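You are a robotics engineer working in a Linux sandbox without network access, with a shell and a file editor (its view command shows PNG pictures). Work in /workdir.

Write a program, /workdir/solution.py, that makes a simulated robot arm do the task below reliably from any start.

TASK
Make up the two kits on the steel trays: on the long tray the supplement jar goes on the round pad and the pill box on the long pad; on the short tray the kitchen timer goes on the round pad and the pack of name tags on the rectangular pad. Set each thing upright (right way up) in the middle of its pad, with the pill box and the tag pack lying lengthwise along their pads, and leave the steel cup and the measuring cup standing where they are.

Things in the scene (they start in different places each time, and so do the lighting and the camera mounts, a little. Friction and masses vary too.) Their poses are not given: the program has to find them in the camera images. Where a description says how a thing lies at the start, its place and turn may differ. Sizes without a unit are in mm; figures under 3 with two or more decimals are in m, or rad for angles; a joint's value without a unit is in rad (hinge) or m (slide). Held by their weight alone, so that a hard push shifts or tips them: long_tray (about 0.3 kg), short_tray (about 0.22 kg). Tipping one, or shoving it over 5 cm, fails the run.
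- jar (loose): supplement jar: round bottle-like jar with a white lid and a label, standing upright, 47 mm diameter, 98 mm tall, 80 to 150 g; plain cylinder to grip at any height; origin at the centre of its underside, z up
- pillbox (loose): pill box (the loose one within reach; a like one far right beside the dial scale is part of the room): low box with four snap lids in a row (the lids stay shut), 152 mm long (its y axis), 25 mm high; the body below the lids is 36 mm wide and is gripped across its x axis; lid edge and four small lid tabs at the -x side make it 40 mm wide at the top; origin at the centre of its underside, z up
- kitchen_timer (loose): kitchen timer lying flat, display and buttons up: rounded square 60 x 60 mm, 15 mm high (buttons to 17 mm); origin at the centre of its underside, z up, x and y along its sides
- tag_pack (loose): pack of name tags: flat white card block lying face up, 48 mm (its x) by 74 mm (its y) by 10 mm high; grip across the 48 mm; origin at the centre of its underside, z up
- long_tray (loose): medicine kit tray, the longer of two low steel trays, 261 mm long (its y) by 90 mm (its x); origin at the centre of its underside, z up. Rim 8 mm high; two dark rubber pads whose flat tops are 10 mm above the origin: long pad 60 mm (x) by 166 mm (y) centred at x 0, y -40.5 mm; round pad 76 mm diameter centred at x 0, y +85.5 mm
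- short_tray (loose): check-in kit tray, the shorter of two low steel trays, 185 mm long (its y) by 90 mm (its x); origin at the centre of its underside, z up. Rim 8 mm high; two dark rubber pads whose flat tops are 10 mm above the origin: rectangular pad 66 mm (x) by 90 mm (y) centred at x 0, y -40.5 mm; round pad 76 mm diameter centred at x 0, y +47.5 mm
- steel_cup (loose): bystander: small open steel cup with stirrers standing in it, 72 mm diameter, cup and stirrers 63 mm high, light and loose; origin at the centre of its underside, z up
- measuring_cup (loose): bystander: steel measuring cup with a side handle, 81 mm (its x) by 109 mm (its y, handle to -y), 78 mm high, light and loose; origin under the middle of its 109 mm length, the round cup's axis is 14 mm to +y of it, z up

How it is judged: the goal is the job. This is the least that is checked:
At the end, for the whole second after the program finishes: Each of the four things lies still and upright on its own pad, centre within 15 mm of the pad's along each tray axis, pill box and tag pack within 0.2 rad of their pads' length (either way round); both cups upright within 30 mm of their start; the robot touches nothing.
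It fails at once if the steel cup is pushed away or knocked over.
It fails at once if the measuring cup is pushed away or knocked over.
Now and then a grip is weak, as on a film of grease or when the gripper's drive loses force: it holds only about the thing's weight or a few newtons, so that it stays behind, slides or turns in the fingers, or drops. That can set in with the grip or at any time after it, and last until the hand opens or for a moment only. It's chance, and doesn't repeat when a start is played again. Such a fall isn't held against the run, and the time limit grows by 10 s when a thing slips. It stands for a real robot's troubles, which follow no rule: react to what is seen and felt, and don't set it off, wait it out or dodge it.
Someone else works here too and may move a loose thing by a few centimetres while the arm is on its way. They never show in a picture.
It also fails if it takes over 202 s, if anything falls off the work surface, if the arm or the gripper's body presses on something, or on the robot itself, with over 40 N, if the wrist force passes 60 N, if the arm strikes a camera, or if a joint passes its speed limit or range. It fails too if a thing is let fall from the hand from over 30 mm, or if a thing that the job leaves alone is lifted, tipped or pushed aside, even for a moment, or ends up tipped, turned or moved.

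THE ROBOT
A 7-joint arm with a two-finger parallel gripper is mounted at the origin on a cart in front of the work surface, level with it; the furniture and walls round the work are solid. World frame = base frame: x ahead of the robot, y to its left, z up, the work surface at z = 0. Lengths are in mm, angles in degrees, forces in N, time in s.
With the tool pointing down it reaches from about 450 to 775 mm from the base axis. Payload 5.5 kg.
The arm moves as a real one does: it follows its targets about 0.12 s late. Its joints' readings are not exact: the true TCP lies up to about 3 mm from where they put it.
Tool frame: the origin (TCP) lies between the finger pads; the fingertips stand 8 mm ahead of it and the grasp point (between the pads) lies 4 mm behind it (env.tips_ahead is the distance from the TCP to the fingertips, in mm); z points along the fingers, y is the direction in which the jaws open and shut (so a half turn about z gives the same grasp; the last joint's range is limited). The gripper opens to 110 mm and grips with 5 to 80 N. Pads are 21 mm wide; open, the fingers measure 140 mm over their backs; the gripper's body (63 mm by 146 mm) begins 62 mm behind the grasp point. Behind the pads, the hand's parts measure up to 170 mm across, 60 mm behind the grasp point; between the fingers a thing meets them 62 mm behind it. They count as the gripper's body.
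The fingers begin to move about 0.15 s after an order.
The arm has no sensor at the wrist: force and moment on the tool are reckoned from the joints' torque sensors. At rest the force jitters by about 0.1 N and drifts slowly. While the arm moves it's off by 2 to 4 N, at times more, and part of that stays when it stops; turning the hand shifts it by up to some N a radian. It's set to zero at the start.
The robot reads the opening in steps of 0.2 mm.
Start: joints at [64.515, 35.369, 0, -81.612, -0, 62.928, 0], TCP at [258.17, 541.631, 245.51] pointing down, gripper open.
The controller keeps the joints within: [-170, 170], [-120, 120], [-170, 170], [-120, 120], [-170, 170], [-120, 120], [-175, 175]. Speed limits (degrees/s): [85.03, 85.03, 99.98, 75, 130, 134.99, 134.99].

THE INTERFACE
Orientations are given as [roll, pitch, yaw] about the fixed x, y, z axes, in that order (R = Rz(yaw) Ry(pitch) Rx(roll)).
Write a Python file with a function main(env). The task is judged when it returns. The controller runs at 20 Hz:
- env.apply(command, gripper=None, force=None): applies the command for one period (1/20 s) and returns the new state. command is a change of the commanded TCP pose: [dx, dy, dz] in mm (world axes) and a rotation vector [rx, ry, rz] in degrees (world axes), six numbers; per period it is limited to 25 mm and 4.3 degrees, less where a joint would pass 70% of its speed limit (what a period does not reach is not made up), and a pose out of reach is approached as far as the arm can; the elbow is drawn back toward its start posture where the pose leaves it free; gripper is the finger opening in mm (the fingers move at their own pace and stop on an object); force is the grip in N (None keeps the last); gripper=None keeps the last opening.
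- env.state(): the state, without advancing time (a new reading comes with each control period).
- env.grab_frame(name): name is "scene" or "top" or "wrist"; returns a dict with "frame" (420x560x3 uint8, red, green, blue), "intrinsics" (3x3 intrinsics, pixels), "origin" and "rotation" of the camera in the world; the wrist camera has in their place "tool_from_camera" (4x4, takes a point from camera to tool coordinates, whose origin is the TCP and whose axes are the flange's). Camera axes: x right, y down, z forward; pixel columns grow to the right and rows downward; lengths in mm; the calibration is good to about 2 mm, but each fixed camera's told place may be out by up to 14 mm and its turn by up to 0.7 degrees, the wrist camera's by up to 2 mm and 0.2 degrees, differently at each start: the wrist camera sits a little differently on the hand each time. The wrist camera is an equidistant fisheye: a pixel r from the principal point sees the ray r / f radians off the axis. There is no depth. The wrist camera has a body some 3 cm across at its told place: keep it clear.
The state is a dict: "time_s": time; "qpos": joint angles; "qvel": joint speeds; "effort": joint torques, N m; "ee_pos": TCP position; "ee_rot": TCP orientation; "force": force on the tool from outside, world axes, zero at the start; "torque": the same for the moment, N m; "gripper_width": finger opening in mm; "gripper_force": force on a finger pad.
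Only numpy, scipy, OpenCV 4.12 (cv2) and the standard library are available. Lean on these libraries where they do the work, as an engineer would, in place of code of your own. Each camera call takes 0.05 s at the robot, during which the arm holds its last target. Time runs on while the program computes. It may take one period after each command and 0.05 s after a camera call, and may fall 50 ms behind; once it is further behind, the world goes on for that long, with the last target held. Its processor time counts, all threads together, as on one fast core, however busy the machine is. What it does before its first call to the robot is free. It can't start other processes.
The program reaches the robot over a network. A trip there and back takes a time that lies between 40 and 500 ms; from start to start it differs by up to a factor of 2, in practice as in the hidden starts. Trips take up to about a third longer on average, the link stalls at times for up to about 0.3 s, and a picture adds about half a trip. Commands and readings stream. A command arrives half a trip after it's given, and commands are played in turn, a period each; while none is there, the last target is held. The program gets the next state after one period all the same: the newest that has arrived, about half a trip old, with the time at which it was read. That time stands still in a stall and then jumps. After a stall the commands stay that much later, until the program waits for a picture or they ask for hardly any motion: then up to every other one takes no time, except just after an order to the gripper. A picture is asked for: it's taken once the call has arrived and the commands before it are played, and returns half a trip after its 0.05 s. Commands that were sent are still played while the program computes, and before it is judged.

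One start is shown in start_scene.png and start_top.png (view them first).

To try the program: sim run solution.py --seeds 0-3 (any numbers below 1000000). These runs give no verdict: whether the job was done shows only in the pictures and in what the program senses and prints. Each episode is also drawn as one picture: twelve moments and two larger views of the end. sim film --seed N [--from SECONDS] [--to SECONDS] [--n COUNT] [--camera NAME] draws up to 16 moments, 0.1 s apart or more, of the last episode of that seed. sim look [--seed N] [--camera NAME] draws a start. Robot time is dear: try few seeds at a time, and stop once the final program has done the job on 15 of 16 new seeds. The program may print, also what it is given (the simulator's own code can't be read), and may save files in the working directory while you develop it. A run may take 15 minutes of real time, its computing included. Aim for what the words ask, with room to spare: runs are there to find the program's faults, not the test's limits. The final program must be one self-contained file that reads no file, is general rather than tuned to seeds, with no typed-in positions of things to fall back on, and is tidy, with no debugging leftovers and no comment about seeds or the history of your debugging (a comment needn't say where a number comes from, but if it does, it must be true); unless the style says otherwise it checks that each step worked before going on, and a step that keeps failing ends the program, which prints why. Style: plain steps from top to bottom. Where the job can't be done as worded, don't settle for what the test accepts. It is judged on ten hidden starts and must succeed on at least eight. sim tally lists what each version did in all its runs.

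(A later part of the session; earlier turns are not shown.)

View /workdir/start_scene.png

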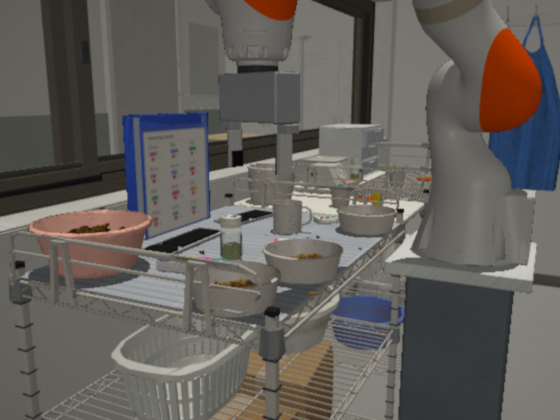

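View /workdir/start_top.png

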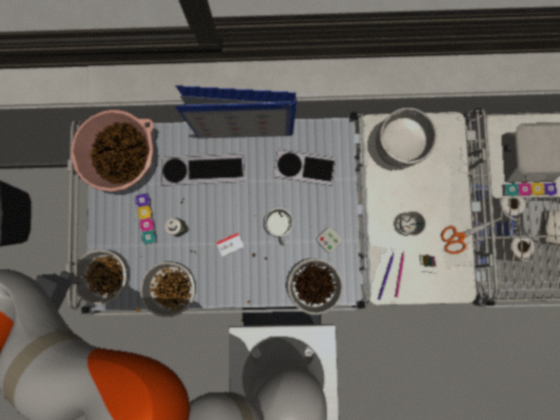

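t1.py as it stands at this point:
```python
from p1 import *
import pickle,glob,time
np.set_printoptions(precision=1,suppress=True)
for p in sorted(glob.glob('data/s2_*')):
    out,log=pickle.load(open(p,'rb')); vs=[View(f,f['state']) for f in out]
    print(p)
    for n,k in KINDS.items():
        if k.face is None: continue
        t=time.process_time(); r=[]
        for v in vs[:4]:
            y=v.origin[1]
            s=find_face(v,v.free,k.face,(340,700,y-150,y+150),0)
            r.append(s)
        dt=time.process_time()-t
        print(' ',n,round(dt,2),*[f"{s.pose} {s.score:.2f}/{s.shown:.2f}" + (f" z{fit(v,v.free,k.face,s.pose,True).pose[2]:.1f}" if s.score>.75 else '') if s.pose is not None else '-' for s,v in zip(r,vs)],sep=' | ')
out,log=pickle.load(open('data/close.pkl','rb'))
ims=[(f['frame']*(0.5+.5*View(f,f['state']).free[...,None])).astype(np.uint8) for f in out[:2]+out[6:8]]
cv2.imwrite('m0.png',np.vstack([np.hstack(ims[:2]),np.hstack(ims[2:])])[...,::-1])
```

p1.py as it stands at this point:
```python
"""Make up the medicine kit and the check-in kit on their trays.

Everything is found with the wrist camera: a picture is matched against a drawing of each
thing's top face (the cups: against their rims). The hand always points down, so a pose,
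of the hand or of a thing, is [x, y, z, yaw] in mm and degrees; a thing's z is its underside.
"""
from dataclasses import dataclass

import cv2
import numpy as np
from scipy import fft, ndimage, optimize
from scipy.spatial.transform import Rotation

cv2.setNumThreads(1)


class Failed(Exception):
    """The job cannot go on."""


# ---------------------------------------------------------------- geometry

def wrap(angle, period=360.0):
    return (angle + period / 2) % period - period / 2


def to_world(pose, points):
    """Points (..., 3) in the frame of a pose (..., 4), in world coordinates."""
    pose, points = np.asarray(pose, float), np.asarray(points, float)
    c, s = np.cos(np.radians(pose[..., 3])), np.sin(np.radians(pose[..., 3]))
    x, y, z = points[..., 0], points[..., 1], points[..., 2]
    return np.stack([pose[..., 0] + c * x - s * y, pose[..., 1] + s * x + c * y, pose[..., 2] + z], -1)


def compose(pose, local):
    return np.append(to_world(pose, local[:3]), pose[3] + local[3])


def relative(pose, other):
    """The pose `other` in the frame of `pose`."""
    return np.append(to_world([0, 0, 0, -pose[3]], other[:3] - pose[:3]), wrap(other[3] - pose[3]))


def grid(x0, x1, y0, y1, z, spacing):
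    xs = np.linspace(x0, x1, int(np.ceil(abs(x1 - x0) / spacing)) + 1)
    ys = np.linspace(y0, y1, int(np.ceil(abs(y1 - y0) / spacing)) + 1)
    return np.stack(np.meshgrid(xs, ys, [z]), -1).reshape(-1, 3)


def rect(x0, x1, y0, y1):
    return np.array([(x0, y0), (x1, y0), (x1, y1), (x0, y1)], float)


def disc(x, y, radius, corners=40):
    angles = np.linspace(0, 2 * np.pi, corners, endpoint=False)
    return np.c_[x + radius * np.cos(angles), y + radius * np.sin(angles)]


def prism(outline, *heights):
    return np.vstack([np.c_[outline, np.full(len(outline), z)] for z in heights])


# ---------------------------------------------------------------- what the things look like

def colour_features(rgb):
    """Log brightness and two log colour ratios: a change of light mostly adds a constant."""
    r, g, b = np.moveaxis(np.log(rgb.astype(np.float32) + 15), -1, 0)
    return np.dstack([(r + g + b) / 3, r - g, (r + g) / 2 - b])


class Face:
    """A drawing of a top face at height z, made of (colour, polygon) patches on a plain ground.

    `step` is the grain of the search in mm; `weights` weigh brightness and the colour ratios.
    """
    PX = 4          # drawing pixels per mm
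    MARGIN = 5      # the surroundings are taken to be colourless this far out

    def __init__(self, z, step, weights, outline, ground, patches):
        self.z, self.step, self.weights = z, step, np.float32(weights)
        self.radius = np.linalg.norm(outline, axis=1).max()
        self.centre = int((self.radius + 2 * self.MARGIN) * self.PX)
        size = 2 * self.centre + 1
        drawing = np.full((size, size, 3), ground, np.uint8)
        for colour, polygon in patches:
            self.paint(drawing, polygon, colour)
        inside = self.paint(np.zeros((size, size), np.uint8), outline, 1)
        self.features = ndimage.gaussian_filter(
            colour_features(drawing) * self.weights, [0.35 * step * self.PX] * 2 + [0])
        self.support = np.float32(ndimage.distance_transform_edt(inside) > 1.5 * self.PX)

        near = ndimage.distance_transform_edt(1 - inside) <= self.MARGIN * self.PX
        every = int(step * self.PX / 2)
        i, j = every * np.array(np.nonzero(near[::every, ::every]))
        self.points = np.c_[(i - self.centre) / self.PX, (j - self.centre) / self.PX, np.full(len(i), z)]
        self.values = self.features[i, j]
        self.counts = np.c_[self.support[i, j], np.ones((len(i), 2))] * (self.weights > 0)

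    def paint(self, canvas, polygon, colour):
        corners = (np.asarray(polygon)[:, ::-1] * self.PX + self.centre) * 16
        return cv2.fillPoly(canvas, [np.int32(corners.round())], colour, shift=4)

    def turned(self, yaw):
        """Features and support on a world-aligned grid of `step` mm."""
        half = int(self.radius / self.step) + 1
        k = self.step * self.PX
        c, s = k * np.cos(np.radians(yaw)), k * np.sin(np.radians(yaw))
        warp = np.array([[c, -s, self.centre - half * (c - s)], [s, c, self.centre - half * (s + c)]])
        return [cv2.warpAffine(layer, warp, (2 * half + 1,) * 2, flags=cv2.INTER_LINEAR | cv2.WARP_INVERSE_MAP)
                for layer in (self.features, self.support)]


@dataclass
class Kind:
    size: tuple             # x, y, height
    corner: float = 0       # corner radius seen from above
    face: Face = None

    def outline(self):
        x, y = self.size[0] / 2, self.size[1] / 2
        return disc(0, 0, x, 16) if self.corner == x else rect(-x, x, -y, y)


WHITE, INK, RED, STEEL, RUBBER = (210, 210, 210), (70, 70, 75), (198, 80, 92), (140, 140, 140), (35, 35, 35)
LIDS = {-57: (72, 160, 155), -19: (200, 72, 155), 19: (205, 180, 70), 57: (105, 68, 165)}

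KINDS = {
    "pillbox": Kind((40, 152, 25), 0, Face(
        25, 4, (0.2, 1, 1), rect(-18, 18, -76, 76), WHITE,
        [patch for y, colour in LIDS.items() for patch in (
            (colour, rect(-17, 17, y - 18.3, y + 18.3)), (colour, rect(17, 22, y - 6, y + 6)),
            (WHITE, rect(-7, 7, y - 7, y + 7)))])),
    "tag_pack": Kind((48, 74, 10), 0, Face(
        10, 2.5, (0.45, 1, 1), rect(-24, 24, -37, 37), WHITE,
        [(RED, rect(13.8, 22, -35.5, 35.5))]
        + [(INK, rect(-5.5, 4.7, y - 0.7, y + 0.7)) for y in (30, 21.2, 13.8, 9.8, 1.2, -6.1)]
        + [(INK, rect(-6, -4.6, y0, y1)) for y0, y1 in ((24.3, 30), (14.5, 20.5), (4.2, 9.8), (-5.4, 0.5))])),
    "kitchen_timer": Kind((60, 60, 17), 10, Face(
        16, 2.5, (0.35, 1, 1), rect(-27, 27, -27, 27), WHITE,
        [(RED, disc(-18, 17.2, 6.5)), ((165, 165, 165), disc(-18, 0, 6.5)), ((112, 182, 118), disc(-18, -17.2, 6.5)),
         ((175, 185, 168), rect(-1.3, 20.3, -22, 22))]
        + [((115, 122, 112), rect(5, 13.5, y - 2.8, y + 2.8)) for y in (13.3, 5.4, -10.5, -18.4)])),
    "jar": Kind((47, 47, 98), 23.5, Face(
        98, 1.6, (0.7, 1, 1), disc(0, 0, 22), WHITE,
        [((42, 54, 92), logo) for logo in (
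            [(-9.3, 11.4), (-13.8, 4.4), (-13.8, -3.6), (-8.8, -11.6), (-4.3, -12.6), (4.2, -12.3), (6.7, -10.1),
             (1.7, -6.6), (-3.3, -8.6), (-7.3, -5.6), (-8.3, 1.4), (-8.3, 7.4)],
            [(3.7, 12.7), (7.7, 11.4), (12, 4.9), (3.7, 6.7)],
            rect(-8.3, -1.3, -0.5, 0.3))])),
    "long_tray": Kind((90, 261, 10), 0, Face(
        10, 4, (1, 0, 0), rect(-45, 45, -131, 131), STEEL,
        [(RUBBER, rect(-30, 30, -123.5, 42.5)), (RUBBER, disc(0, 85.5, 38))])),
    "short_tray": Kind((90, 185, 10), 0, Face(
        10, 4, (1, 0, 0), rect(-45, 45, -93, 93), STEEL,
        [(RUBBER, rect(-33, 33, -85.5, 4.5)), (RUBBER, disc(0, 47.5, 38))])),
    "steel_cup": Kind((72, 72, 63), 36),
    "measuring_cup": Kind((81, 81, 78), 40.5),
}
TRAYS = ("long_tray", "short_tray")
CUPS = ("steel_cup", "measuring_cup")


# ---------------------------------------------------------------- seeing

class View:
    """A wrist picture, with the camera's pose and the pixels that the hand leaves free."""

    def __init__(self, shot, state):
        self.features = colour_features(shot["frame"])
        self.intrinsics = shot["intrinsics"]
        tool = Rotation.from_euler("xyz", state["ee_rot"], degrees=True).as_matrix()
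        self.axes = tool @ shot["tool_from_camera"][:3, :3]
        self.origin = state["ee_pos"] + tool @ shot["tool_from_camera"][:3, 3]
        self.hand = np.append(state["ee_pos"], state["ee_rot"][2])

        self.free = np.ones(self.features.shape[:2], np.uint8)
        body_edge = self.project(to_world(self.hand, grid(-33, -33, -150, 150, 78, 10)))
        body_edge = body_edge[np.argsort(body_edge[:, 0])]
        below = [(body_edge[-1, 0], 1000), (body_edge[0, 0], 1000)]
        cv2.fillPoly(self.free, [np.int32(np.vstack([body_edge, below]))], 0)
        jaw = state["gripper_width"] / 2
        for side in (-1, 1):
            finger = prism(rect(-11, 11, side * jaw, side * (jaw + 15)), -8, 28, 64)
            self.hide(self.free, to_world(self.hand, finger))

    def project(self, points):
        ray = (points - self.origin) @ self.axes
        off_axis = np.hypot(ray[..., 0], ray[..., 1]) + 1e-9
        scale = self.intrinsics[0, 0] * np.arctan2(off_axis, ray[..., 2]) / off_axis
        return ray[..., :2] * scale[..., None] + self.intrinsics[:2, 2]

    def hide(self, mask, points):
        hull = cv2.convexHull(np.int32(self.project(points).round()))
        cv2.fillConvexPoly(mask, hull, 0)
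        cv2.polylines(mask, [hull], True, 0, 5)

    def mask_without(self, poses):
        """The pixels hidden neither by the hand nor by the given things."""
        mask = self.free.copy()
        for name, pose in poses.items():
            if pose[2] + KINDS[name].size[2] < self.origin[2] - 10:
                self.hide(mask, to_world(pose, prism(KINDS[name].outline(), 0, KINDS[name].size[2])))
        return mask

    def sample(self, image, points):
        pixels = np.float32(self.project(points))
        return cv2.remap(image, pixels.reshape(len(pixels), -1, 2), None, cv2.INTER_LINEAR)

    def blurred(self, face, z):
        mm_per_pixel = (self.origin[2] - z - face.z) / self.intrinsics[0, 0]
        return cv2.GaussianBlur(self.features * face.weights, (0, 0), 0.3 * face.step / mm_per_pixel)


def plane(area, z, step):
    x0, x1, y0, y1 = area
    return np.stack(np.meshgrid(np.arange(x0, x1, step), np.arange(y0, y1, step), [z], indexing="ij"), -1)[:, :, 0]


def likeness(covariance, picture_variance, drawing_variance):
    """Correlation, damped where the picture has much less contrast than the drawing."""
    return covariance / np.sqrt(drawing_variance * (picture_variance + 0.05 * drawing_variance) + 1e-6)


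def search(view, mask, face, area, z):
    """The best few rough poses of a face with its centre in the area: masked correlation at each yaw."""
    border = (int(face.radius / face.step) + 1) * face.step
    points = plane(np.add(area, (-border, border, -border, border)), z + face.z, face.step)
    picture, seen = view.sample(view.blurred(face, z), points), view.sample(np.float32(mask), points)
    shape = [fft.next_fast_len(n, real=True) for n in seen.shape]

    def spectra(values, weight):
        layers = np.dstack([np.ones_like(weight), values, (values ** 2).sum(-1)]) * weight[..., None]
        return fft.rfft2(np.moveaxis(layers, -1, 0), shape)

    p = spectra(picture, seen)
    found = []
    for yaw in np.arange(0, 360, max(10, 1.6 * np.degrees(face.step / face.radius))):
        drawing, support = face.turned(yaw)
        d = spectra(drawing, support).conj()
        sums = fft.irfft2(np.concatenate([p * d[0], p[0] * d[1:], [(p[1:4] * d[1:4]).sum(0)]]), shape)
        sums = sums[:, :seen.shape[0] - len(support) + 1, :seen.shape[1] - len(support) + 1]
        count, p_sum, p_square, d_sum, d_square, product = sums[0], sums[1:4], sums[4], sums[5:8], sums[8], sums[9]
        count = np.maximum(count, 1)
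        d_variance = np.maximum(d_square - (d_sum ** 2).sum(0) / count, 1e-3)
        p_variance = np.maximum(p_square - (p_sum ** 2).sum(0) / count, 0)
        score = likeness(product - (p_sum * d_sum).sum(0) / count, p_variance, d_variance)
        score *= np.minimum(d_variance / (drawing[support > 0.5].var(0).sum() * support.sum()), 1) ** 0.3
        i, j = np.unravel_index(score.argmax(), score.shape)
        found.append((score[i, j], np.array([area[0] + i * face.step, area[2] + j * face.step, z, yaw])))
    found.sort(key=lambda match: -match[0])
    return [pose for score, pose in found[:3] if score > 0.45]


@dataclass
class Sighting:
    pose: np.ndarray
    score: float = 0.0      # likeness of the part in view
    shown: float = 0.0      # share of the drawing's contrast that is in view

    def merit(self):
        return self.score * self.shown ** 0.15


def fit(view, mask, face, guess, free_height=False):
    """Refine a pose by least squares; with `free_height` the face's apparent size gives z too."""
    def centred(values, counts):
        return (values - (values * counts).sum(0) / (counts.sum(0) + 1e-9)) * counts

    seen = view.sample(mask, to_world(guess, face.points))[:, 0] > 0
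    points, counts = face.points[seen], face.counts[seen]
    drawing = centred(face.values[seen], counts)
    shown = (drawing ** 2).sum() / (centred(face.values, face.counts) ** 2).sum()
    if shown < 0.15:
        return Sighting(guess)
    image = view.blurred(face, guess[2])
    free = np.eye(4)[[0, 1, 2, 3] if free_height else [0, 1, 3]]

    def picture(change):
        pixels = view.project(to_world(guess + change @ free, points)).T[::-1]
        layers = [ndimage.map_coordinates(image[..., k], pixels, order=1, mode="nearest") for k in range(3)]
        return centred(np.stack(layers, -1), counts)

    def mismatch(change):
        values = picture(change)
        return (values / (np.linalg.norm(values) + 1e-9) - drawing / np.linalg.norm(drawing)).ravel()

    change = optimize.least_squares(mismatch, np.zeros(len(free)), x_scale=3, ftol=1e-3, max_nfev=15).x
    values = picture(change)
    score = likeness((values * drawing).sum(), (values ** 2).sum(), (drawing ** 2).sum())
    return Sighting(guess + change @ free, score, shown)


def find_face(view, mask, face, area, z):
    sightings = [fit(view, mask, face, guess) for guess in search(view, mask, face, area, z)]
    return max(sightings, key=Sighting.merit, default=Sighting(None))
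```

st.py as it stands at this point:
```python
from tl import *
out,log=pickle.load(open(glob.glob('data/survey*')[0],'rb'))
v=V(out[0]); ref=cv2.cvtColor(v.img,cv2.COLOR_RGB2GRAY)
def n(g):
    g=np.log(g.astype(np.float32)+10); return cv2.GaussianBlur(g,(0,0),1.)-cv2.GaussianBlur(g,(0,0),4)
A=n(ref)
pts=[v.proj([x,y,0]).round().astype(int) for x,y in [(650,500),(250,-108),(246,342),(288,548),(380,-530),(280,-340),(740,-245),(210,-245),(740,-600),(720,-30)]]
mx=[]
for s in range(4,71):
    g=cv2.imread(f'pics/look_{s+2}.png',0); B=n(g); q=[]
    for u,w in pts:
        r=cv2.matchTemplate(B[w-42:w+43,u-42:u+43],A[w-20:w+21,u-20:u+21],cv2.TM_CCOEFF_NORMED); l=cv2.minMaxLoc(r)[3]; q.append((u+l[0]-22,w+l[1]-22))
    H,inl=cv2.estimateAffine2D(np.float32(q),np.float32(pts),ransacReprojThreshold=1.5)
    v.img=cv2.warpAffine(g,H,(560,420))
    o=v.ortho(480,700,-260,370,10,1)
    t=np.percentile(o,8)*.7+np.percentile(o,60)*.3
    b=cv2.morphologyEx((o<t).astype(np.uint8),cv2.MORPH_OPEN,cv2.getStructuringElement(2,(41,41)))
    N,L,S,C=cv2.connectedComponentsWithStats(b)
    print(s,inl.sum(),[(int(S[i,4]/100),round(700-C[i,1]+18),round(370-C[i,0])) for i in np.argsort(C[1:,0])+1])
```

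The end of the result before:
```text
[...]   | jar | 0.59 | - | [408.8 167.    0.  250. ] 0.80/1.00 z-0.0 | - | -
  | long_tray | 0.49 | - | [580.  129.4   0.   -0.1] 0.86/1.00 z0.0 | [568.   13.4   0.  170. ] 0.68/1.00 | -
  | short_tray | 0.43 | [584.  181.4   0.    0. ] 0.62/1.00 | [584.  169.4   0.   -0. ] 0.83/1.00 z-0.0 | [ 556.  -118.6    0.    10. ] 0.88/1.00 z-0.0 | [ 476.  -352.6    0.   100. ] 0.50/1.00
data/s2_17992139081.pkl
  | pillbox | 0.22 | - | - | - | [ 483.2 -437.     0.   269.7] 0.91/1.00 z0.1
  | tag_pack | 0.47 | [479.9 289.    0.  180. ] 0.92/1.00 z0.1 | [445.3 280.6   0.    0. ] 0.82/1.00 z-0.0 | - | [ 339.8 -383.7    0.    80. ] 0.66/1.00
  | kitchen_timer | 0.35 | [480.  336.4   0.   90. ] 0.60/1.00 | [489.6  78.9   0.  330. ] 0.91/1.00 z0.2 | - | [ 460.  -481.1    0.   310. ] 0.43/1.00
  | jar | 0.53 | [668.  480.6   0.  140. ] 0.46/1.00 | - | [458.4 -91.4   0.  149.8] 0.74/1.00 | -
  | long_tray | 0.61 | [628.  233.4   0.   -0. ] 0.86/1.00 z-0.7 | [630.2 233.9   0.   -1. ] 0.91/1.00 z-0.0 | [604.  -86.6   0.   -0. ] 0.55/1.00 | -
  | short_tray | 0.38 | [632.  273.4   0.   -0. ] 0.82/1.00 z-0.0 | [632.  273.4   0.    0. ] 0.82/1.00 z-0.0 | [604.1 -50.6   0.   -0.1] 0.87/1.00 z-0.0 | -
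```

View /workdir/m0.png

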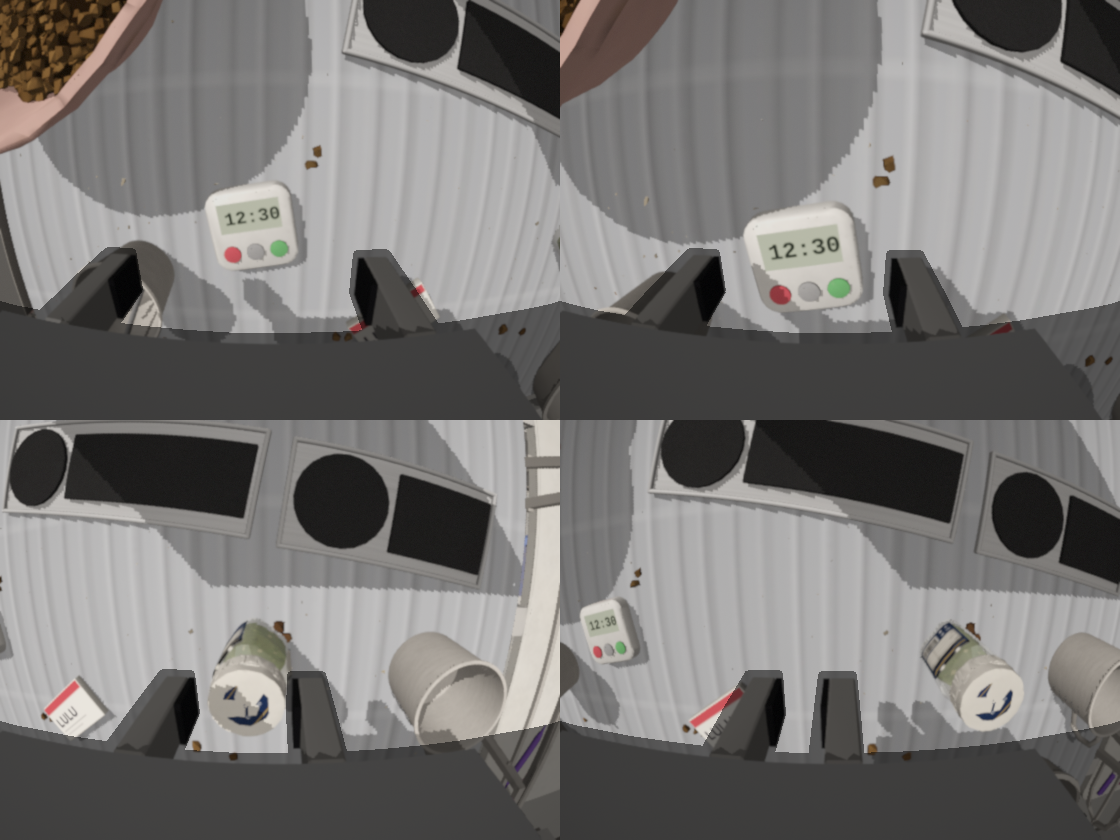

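```bash
cd /workdir; python3 - <<'E'
s=open('p1.py').read()
s=s.replace("grid(-33, -33, -150, 150, 78, 10)","grid(-32, -32, -150, 150, 80, 10)")
s=s.replace("""    change = optimize.least_squares(mismatch, np.zeros(len(free)), x_scale=3, ftol=1e-3, max_nfev=15).x
""","""    def slopes(change):
        return optimize.approx_fprime(change, mismatch, 0.1)

    change = optimize.least_squares(mismatch, np.zeros(len(free)), slopes, x_scale=3, ftol=1e-3, max_nfev=15).x
""")
s=s.replace("rect(-45, 45, -131, 131)","rect(-47, 47, -137, 137)").replace("rect(-45, 45, -93, 93)","rect(-47, 47, -99, 99)")
s=s.replace("found[:3]","found[:4]")
s+='''

def rim_votes(view, mask, kind, area):
    """For each centre in the area: the ridge strength summed round a cup's rim, and the share in view."""
    step, radius = 1.5, kind.corner - 1.3
    border = int(radius / step) + 4
    points = plane(np.add(area, np.multiply((-1, 1, -1, 1), border * step)), kind.size[2] - 1, step)
    light, seen = view.sample(view.features[..., 0], points), view.sample(np.float32(mask), points)
    rows, columns = np.subtract(light.shape, 2 * border)

    def shifted(image, offset):
        shift = np.float32([[1, 0, border + offset[1] / step], [0, 1, border + offset[0] / step]])
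        return cv2.warpAffine(image, shift, (columns, rows), flags=cv2.INTER_LINEAR | cv2.WARP_INVERSE_MAP)

    votes = shown = 0
    directions = disc(0, 0, 1, 32)
    for direction in directions:
        inner, rim, outer = (shifted(light, direction * (radius + r)) for r in (-3, 0, 3))
        free = shifted(seen, direction * radius) / len(directions)
        votes += free * (np.tanh((rim - inner) / 0.1) + np.tanh((rim - outer) / 0.1)) / 2
        shown += free
    return votes, shown, points[border:-border, border:-border]
'''
open('p1.py','w').write(s)
E
cat > t2.py <<'E'
from p1 import *
import pickle,glob,time
np.set_printoptions(precision=1,suppress=True)
for p in sorted(glob.glob('data/s2_*'))+glob.glob('data/survey*'):
    out,log=pickle.load(open(p,'rb')); vs=[View(f,f['state']) for f in out if f['name']=='wrist']
    print(p)
    for n in CUPS:
        t=time.process_time(); r=[]
        for v in vs[:4]:
            y=v.origin[1]
            a,b,P=rim_votes(v,v.free,KINDS[n],(340,620,y-190,y+190))
            a=a/np.maximum(b,.7)
            i=np.unravel_index(a.argmax(),a.shape); s=f"{P[i][:2]} {a[i]:.2f}/{b[i]:.2f}"
            a[np.linalg.norm(P-P[i],axis=-1)<20]=0; r.append(s+f" ({a.max():.2f})")
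        print(' ',n,round(time.process_time()-t,2),*r,sep=' | ')
E
export OMP_NUM_THREADS=1; python3 t1.py; python3 t2.py
```

```text
data/s2_17992138754.pkl
  | pillbox | 0.2 | - | - | - | [ 481.1 -427.6    0.   279. ] 0.92/1.00 z1.5
  | tag_pack | 0.49 | [666.3 382.6   0.   71.8] 0.40/1.00 | - | [ 423.5 -107.     0.    19.4] 0.89/1.00 z-0.0 | [ 319.1 -379.6    0.    77.6] 0.78/1.00 z2.7
  | kitchen_timer | 0.49 | [417.8 189.3   0.  208.7] 0.74/1.00 | [464.  168.6   0.    8.1] 0.87/1.00 z-8.4 | [ 447.2 -152.1    0.   303.3] 0.58/1.00 | [ 466.1 -472.9    0.   321.6] 0.49/1.00
  | jar | 0.49 | [455.7 290.4   0.  191.5] 0.66/1.00 | - | - | -
  | long_tray | 0.79 | [603.8 178.    0.    7.8] 0.55/1.00 | [615.2 104.    0.    7.2] 0.58/1.00 | [ 593.3 -126.3    0.   356.2] 0.94/1.00 z-2.9 | [ 589.6 -208.9    0.   176.1] 0.54/1.00
  | short_tray | 0.72 | - | [610.4 141.    0.    7.7] 0.95/1.00 z-5.2 | [595.4 -88.5   0.  355.4] 0.84/1.00 z-15.2 | [ 593.1 -177.     0.   177.8] 0.65/1.00
data/s2_17992138867.pkl
  | pillbox | 0.21 | [462.5 411.6   0.  262.9] 0.93/1.00 z2.9 | - | - | -
  | tag_pack | 0.48 | [547.7 492.6   0.    9.1] 0.50/1.00 | - | [ 429.1 -140.6    0.   344.1] 0.94/1.00 z-0.0 | [ 315.5 -378.7    0.    77.5] 0.74/1.00
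  | kitchen_timer | 0.49 | [435.8 374.9   0.  305.1] 0.48/1.00 | [374.9 206.7   0.   26. ] 0.91/1.00 z-8.2 | [ 421.8 -187.9    0.   264.9] 0.58/1.00 | [ 423.5 -192.4    0.   267.4] 0.57/1.00
  | jar | 0.54 | - | [425.2 -13.3   0.  230.1] 0.81/1.00 z-0.0 | [426.6 -13.    0.  229.8] 0.80/1.00 z-2.4 | -
  | long_tray | 0.86 | [578.1 187.7   0.   11.3] 0.56/1.00 | [593.9 118.7   0.   11.3] 0.59/1.00 | [ 647.2 -127.5    0.     0.3] 0.92/1.00 z-0.4 | [ 649.8 -211.4    0.   181.3] 0.51/1.00
  | short_tray | 0.89 | [584.8 157.3   0.   11.2] 0.91/1.00 z-1.5 | [587.4 153.1   0.   10.8] 0.95/1.00 z-1.0 | [647.2 -89.2   0.    0.5] 0.80/1.00 z-22.0 | [ 450.  -372.1    0.   146.7] 0.69/1.00
data/s2_17992138964.pkl
  | pillbox | 0.22 | [484.8 376.8   0.  273.3] 0.95/1.00 z1.6 | - | - | -
  | tag_pack | 0.51 | [476.5 409.1   0.  275.1] 0.44/1.00 | - | [ 425.8 -145.6    0.   353. ] 0.94/1.00 z0.0 | [ 319.8 -377.8    0.    77.6] 0.76/1.00 z-0.9
  | kitchen_timer | 0.52 | [465.1 336.    0.  314.5] 0.47/1.00 | [378.6 -16.3   0.  233.1] 0.85/0.77 z-27.1 | [423.1 -29.5   0.    2.3] 0.93/1.00 z-9.5 | [ 462.9 -193.6    0.     5.8] 0.56/1.00
  | jar | 0.57 | - | [409.1 167.3   0.  252.6] 0.81/1.00 z-4.3 | - | -
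  | long_tray | 0.76 | [582.1 163.4   0.   -3.7] 0.59/1.00 | [581.7 131.    0.   -3.4] 0.96/1.00 z-3.9 | [568.7  16.9   0.  170.4] 0.67/1.00 | -
  | short_tray | 0.88 | [582.1 170.2   0.  356.6] 0.83/1.00 z-21.3 | [583.7 168.9   0.  356.4] 0.84/1.00 z-19.5 | [ 556.6 -118.3    0.     6.1] 0.95/1.00 z-3.0 | [ 473.2 -352.4    0.    96. ] 0.53/1.00
data/s2_17992139081.pkl
  | pillbox | 0.22 | - | - | - | [ 482.4 -438.5    0.   267.4] 0.95/1.00 z0.6
  | tag_pack | 0.48 | [443.9 289.6   0.    0.8] 0.93/1.00 z1.0 | [445.6 290.4   0.    0.4] 0.94/1.00 z2.2 | - | [ 319.2 -380.1    0.    77.7] 0.78/1.00 z0.0
  | kitchen_timer | 0.47 | [479.3 337.3   0.   92.6] 0.60/1.00 | [488.2  78.5   0.  327.1] 0.93/1.00 z-10.3 | - | [ 461.5 -480.2    0.   313.3] 0.45/1.00
  | jar | 0.7 | [668.1 480.6   0.  140.7] 0.46/1.00 | - | [458.  -92.    0.  149.3] 0.77/1.00 z0.0 | -
  | long_tray | 0.94 | [627.8 234.1   0.  356.6] 0.97/1.00 z-2.4 | [629.7 234.4   0.  356.7] 0.97/1.00 z-3.2 | [603.3 -86.1   0.  355.8] 0.64/1.00 | -
  | short_tray | 0.84 | [629.8 272.1   0.  356.3] 0.83/1.00 z-19.0 | [631.7 272.    0.  356.5] 0.83/1.00 z-16.2 | [605.9 -49.    0.  355.8] 0.97/1.00 z-5.4 | [ 484.1 -440.5    0.   270. ] 0.47/1.00
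data/s2_17992138754.pkl
  | steel_cup | 0.12 | [596.5 207.4] 0.43/1.00 (0.30) | [598.  179.9] 0.43/1.00 (0.42) | [593.5 -47.6] 0.44/1.00 (0.26) | [ 400.  -437.1] 0.24/0.72 (0.20)
  | measuring_cup | 0.12 | [341.5 490.9] 0.42/0.75 (0.36) | [437.5  61.4] 0.46/0.98 (0.25) | [439.   63.4] 0.46/1.00 (0.19) | [ 385.  -497.1] 0.23/0.59 (0.20)
data/s2_17992138867.pkl
  | steel_cup | 0.11 | [575.5 216.4] 0.36/1.00 (0.33) | [577.  190.4] 0.37/1.00 (0.22) | [592.   94.9] 0.20/1.00 (0.19) | [ 440.5 -399.6] 0.33/1.00 (0.28)
  | measuring_cup | 0.11 | [454.  256.9] 0.63/1.00 (0.34) | [455.5 257.9] 0.54/1.00 (0.30) | [445.   -8.6] 0.18/1.00 (0.17) | [ 442.  -401.1] 0.29/1.00 (0.20)
data/s2_17992138964.pkl
  | steel_cup | 0.11 | [583.  231.4] 0.39/1.00 (0.34) | [584.5 203.9] 0.35/1.00 (0.31) | [550.  -74.6] 0.31/1.00 (0.28) | [ 497.5 -350.1] 0.53/1.00 (0.28)
  | measuring_cup | 0.12 | [433.  267.4] 0.85/0.99 (0.36) | [434.5 268.4] 0.77/1.00 (0.31) | [554.5 -68.6] 0.26/1.00 (0.22) | [ 494.5 -350.1] 0.22/1.00 (0.22)
data/s2_17992139081.pkl
  | steel_cup | 0.12 | [428.5 415.9] 0.36/1.00 (0.30) | [601.   16.4] 0.44/1.00 (0.23) | [602.5 -13.1] 0.43/1.00 (0.20) | [ 386.5 -504.6] 0.22/0.66 (0.21)
  | measuring_cup | 0.12 | [413.5 181.9] 0.49/0.76 (0.42) | [415.  184.4] 0.40/1.00 (0.24) | [353.5 -71.6] 0.23/1.00 (0.22) | [ 386.5 -497.1] 0.25/0.59 (0.21)
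data/survey_17992134539.pkl
  | steel_cup | 0.12 | [442.  434.9] 0.56/1.00 (0.24) | [589.  -29.6] 0.56/1.00 (0.22) | [590.5 -63.6] 0.56/1.00 (0.27) | [ 395.5 -234.1] 0.22/1.00 (0.20)
  | measuring_cup | 0.12 | [616.  455.9] 0.35/1.00 (0.30) | [589.  -17.6] 0.22/1.00 (0.21) | [ 446.5 -140.1] 0.70/1.00 (0.24) | [ 353.5 -294.1] 0.30/0.75 (0.24)
```

```bash
cd /workdir; python3 - <<'E'
s=open('p1.py').read()
s=s.replace('''    `step` is the grain of the search in mm; `weights` weigh brightness and the colour ratios.
''','''    `step` is the grain of the search in mm; `weights` weigh brightness and the colour ratios.
    With `marks`, only dark marks narrower than that many mm count, which leaves shadows out.
''')
s=s.replace("def __init__(self, z, step, weights, outline, ground, patches):\n        self.z, self.step, self.weights = z, step, np.float32(weights)",
"def __init__(self, z, step, weights, marks, outline, ground, patches):\n        self.z, self.step, self.weights, self.marks = z, step, np.float32(weights), marks")
s=s.replace("""ndimage.gaussian_filter(
            colour_features(drawing) * self.weights, [0.35 * step * self.PX] * 2 + [0])""","self.filtered(colour_features(drawing), self.PX, 0)")
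s=s.replace("""    def paint(self""",'''    def filtered(self, features, pixels_per_mm, own_blur):
        """Weigh and blur the features of the drawing, or of a picture, so that the two compare."""
        blur = np.sqrt(max((np.hypot(0.3 * self.step, 0.9) * pixels_per_mm) ** 2 - own_blur ** 2, 0.1))
        features = features * self.weights
        if self.marks:
            kernel = np.ones((int(self.marks * pixels_per_mm) | 1,) * 2, np.uint8)
            features[..., 0] = -cv2.morphologyEx(features[..., 0], cv2.MORPH_BLACKHAT, kernel)
        return cv2.GaussianBlur(features, (0, 0), blur)

    def paint(self''')
s=s.replace('''        mm_per_pixel = (self.origin[2] - z - face.z) / self.intrinsics[0, 0]
        return cv2.GaussianBlur(self.features * face.weights, (0, 0), 0.3 * face.step / mm_per_pixel)''',
'''        return face.filtered(self.features, self.intrinsics[0, 0] / (self.origin[2] - z - face.z), 1.0)''')
s=s.replace("(0.2, 1, 1), rect","(0, 1, 1), 0, rect").replace("(0.45, 1, 1), rect","(1.3, 1, 1), 5, rect").replace("(0.35, 1, 1), rect","(0.8, 1, 1), 5, rect").replace("(0.7, 1, 1), disc","(1, 1, 1), 10, disc").replace("(1, 0, 0), rect","(1, 0, 0), 0, rect")
s=s.replace('''[((115, 122, 112), rect(5, 13.5, y - 2.8, y + 2.8)) for y in (13.3, 5.4, -10.5, -18.4)])),''',
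'''[((75, 82, 75), stroke) for y in (13.3, 5.4, -10.5, -18.4) for stroke in (
            rect(5, 6.2, y - 2.6, y + 2.6), rect(12.3, 13.5, y - 2.2, y + 2.2), rect(5, 13.5, y - 0.9, y + 0.9))])),''')
i=s.index('def rim_votes')
s=s[:i]+'''def rim_votes(view, mask, kind, area):
    """For each centre in the area: how much of a cup's rim shows as an edge, and how much is in view."""
    step, radius = 1.5, kind.corner - 1.3
    border = int(radius / step) + 4
    points = plane(np.add(area, np.multiply((-1, 1, -1, 1), border * step)), kind.size[2] - 1, step)
    light, seen = view.sample(view.features[..., 0], points), view.sample(np.float32(mask), points)
    gx, gy = np.gradient(light)
    weight = seen / (cv2.GaussianBlur(gx ** 2 + gy ** 2, (0, 0), 1) + 0.03 ** 2)
    x, y = np.mgrid[-border:border + 1, -border:border + 1] * step
    ring = np.exp(-0.5 * ((np.hypot(x, y) - radius) / 1.5) ** 2)
    ring /= ring.sum()
    twice = 2 * np.arctan2(y, x)
    votes = (cv2.filter2D((gx ** 2 - gy ** 2) * weight, -1, ring * np.cos(twice))
             + cv2.filter2D(2 * gx * gy * weight, -1, ring * np.sin(twice)))
    inner = (slice(border, -border),) * 2
    return votes[inner], cv2.filter2D(seen, -1, ring)[inner], points[inner]
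'''
open('p1.py','w').write(s)
E
export OMP_NUM_THREADS=1; python3 t1.py; python3 t2.py
```

```text
data/s2_17992138754.pkl
  | pillbox | 0.21 | - | - | - | [ 481.1 -427.6    0.   279. ] 0.92/1.00 z1.3
  | tag_pack | 0.54 | [615.9 407.7   0.   50.1] 0.36/1.00 | - | [ 423.6 -107.1    0.    19.4] 0.88/1.00 z2.1 | [ 319.5 -379.7    0.    77.6] 0.70/1.00
  | kitchen_timer | 0.52 | [417.  181.1   0.  227.7] 0.71/1.00 | [464.  168.8   0.    8.4] 0.91/1.00 z-6.0 | [443.2 -51.6   0.  109.1] 0.58/1.00 | [ 466.5 -472.7    0.   322.3] 0.48/1.00
  | jar | 0.82 | [456.  290.4   0.  188.5] 0.79/1.00 z0.0 | [468.2  93.8   0.  192. ] 0.43/1.00 | [477.9  46.6   0.  161.1] 0.45/1.00 | [ 592.2 -276.8    0.   251.4] 0.45/1.00
  | long_tray | 0.93 | [604.  178.2   0.    7.8] 0.55/1.00 | [615.9 104.2   0.    7.8] 0.58/1.00 | [ 593.4 -126.3    0.   356.2] 0.94/1.00 z-3.0 | [ 589.6 -208.9    0.   176.1] 0.54/1.00
  | short_tray | 0.8 | - | [610.4 141.    0.    7.6] 0.95/1.00 z-5.3 | [595.4 -88.5   0.  355.4] 0.84/1.00 z-15.0 | [ 592.9 -181.7    0.   178. ] 0.60/1.00
data/s2_17992138867.pkl
  | pillbox | 0.23 | [462.5 411.5   0.  262.9] 0.93/1.00 z2.6 | - | - | -
  | tag_pack | 0.56 | [556.  463.1   0.   19.4] 0.43/1.00 | - | [ 429.  -140.7    0.   344.2] 0.90/1.00 z0.3 | [ 322.3 -380.2    0.    77.8] 0.68/1.00
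  | kitchen_timer | 0.56 | [435.3 375.    0.  304.1] 0.47/1.00 | [374.9 206.7   0.   26. ] 0.91/1.00 z-0.9 | [ 476.1 -103.2    0.    78.6] 0.58/1.00 | [ 423.  -192.1    0.   266.5] 0.56/1.00
  | jar | 0.86 | [680.  461.6   0.  310.6] 0.57/0.83 | [425.2 -13.3   0.  230.2] 0.87/1.00 z0.0 | [426.6 -13.    0.  229.9] 0.87/1.00 z-1.6 | [ 621.2 -277.6    0.   249.6] 0.55/1.00
  | long_tray | 0.96 | [577.9 187.7   0.   11.5] 0.56/1.00 | [593.8 118.6   0.   11.3] 0.59/1.00 | [ 647.1 -127.4    0.     0.3] 0.92/1.00 z-0.5 | [ 649.7 -211.4    0.   181.2] 0.51/1.00
  | short_tray | 0.92 | [583.  164.6   0.   11.4] 0.71/1.00 | [587.3 153.1   0.   10.9] 0.95/1.00 z-1.1 | [647.3 -89.2   0.    0.5] 0.80/1.00 z-21.9 | [ 450.4 -371.5    0.   146.4] 0.69/1.00
data/s2_17992138964.pkl
  | pillbox | 0.22 | [484.8 376.8   0.  273.3] 0.95/1.00 z1.5 | - | - | -
  | tag_pack | 0.57 | [622.1 381.7   0.   58.1] 0.45/1.00 | - | [ 425.8 -145.5    0.   353. ] 0.89/1.00 z0.0 | [ 320.5 -377.9    0.    77.6] 0.69/1.00
  | kitchen_timer | 0.52 | [464.9 336.    0.  314.1] 0.47/1.00 | [378.6 -16.3   0.  233.1] 0.84/0.75 z-0.1 | [423.1 -29.4   0.    2.5] 0.92/1.00 z-6.8 | [ 463.9 -192.7    0.     8.6] 0.54/1.00
  | jar | 0.87 | [680.  463.4   0.  310.7] 0.54/0.84 | [409.  167.4   0.  252.5] 0.87/1.00 z-1.1 | [ 348.4 -104.6    0.   122.3] 0.36/1.00 | [ 398.2 -262.9    0.    60.4] 0.47/1.00
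  | long_tray | 0.79 | [582.3 167.6   0.   -3.7] 0.56/1.00 | [581.7 131.    0.  356.6] 0.96/1.00 z-3.9 | [568.7  16.9   0.  170.4] 0.66/1.00 | -
  | short_tray | 0.83 | [582.  170.3   0.  356.5] 0.83/1.00 z-20.8 | [583.6 168.9   0.  356.3] 0.84/1.00 z-19.3 | [ 556.6 -118.4    0.     6.1] 0.95/1.00 z-3.2 | [ 473.  -352.3    0.    95.8] 0.53/1.00
data/s2_17992139081.pkl
  | pillbox | 0.24 | [665.4 406.3   0.  292.1] 0.46/0.84 | - | - | [ 482.4 -438.5    0.   267.4] 0.95/1.00 z0.4
  | tag_pack | 0.54 | [443.9 289.6   0.    0.8] 0.90/1.00 z0.7 | [481.4 290.5   0.  180.4] 0.85/1.00 z2.8 | - | [ 319.  -380.     0.    77.7] 0.70/1.00
  | kitchen_timer | 0.46 | [480.4 336.1   0.   88.8] 0.58/1.00 | [488.3  78.6   0.  327.3] 0.92/1.00 z-6.5 | - | [ 461.6 -480.1    0.   313.4] 0.44/1.00
  | jar | 0.79 | [681.  462.1   0.  310.9] 0.54/0.81 | - | [458.1 -92.    0.  148.4] 0.88/1.00 z0.0 | [ 650.8 -418.6    0.    19.4] 0.46/1.00
  | long_tray | 0.91 | [627.8 234.1   0.  356.6] 0.97/1.00 z-2.5 | [629.7 234.4   0.  356.7] 0.97/1.00 z-3.2 | [603.2 -86.1   0.  355.6] 0.64/1.00 | -
  | short_tray | 0.86 | [629.8 272.1   0.  356.3] 0.83/1.00 z-18.5 | [632.2 272.    0.   -2.9] 0.83/1.00 z-15.8 | [605.9 -49.    0.  355.8] 0.97/1.00 z-5.5 | [ 484.1 -440.6    0.   270. ] 0.47/1.00
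data/s2_17992138754.pkl
  | steel_cup | 0.07 | [595.  204.4] 0.67/1.00 (0.65) | [590.5 -19.6] 0.71/1.00 (0.65) | [596.5 -49.1] 0.64/1.00 (0.44) | [ 413.5 -500.1] 0.43/0.87 (0.33)
  | measuring_cup | 0.07 | [604.  214.9] 0.46/1.00 (0.45) | [439.   62.9] 0.88/1.00 (0.47) | [440.5  61.9] 0.86/1.00 (0.43) | [ 376.  -501.6] 0.39/0.56 (0.33)
data/s2_17992138867.pkl
  | steel_cup | 0.07 | [577.  217.9] 0.77/1.00 (0.61) | [578.5 190.4] 0.76/1.00 (0.63) | [595.   96.4] 0.34/1.00 (0.32) | [ 443.5 -398.1] 0.79/1.00 (0.47)
  | measuring_cup | 0.07 | [455.5 258.4] 0.87/1.00 (0.51) | [457.  259.4] 0.84/1.00 (0.49) | [592.   79.9] 0.39/1.00 (0.31) | [ 379.  -501.6] 0.42/0.57 (0.42)
data/s2_17992138964.pkl
  | steel_cup | 0.07 | [580.  229.9] 0.71/1.00 (0.44) | [553.  -46.6] 0.70/1.00 (0.68) | [553.  -76.1] 0.69/1.00 (0.48) | [ 496.  -350.1] 0.80/1.00 (0.42)
  | measuring_cup | 0.07 | [430.  265.9] 0.89/0.95 (0.44) | [431.5 266.9] 0.90/1.00 (0.47) | [ 556.  -148.1] 0.45/1.00 (0.41) | [ 557.5 -189.6] 0.45/1.00 (0.36)
data/s2_17992139081.pkl
  | steel_cup | 0.07 | [430.  414.4] 0.78/1.00 (0.56) | [599.5  13.4] 0.66/1.00 (0.47) | [604.  -16.1] 0.65/1.00 (0.33) | [ 415.  -500.1] 0.49/0.89 (0.32)
  | measuring_cup | 0.07 | [413.5 186.4] 0.98/0.74 (0.46) | [416.5 184.4] 0.90/1.00 (0.45) | [601.   -7.1] 0.41/1.00 (0.38) | [ 377.5 -501.6] 0.41/0.56 (0.35)
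data/survey_17992134539.pkl
  | steel_cup | 0.07 | [443.5 431.9] 0.76/1.00 (0.38) | [586.  -32.6] 0.61/1.00 (0.40) | [592.  -66.6] 0.60/1.00 (0.37) | [ 467.5 -171.1] 0.43/0.84 (0.39)
  | measuring_cup | 0.08 | [343.  481.4] 0.34/0.32 (0.34) | [571.  -94.1] 0.42/1.00 (0.37) | [ 446.5 -141.6] 0.90/1.00 (0.41) | [ 574.  -177.1] 0.40/1.00 (0.31)
```

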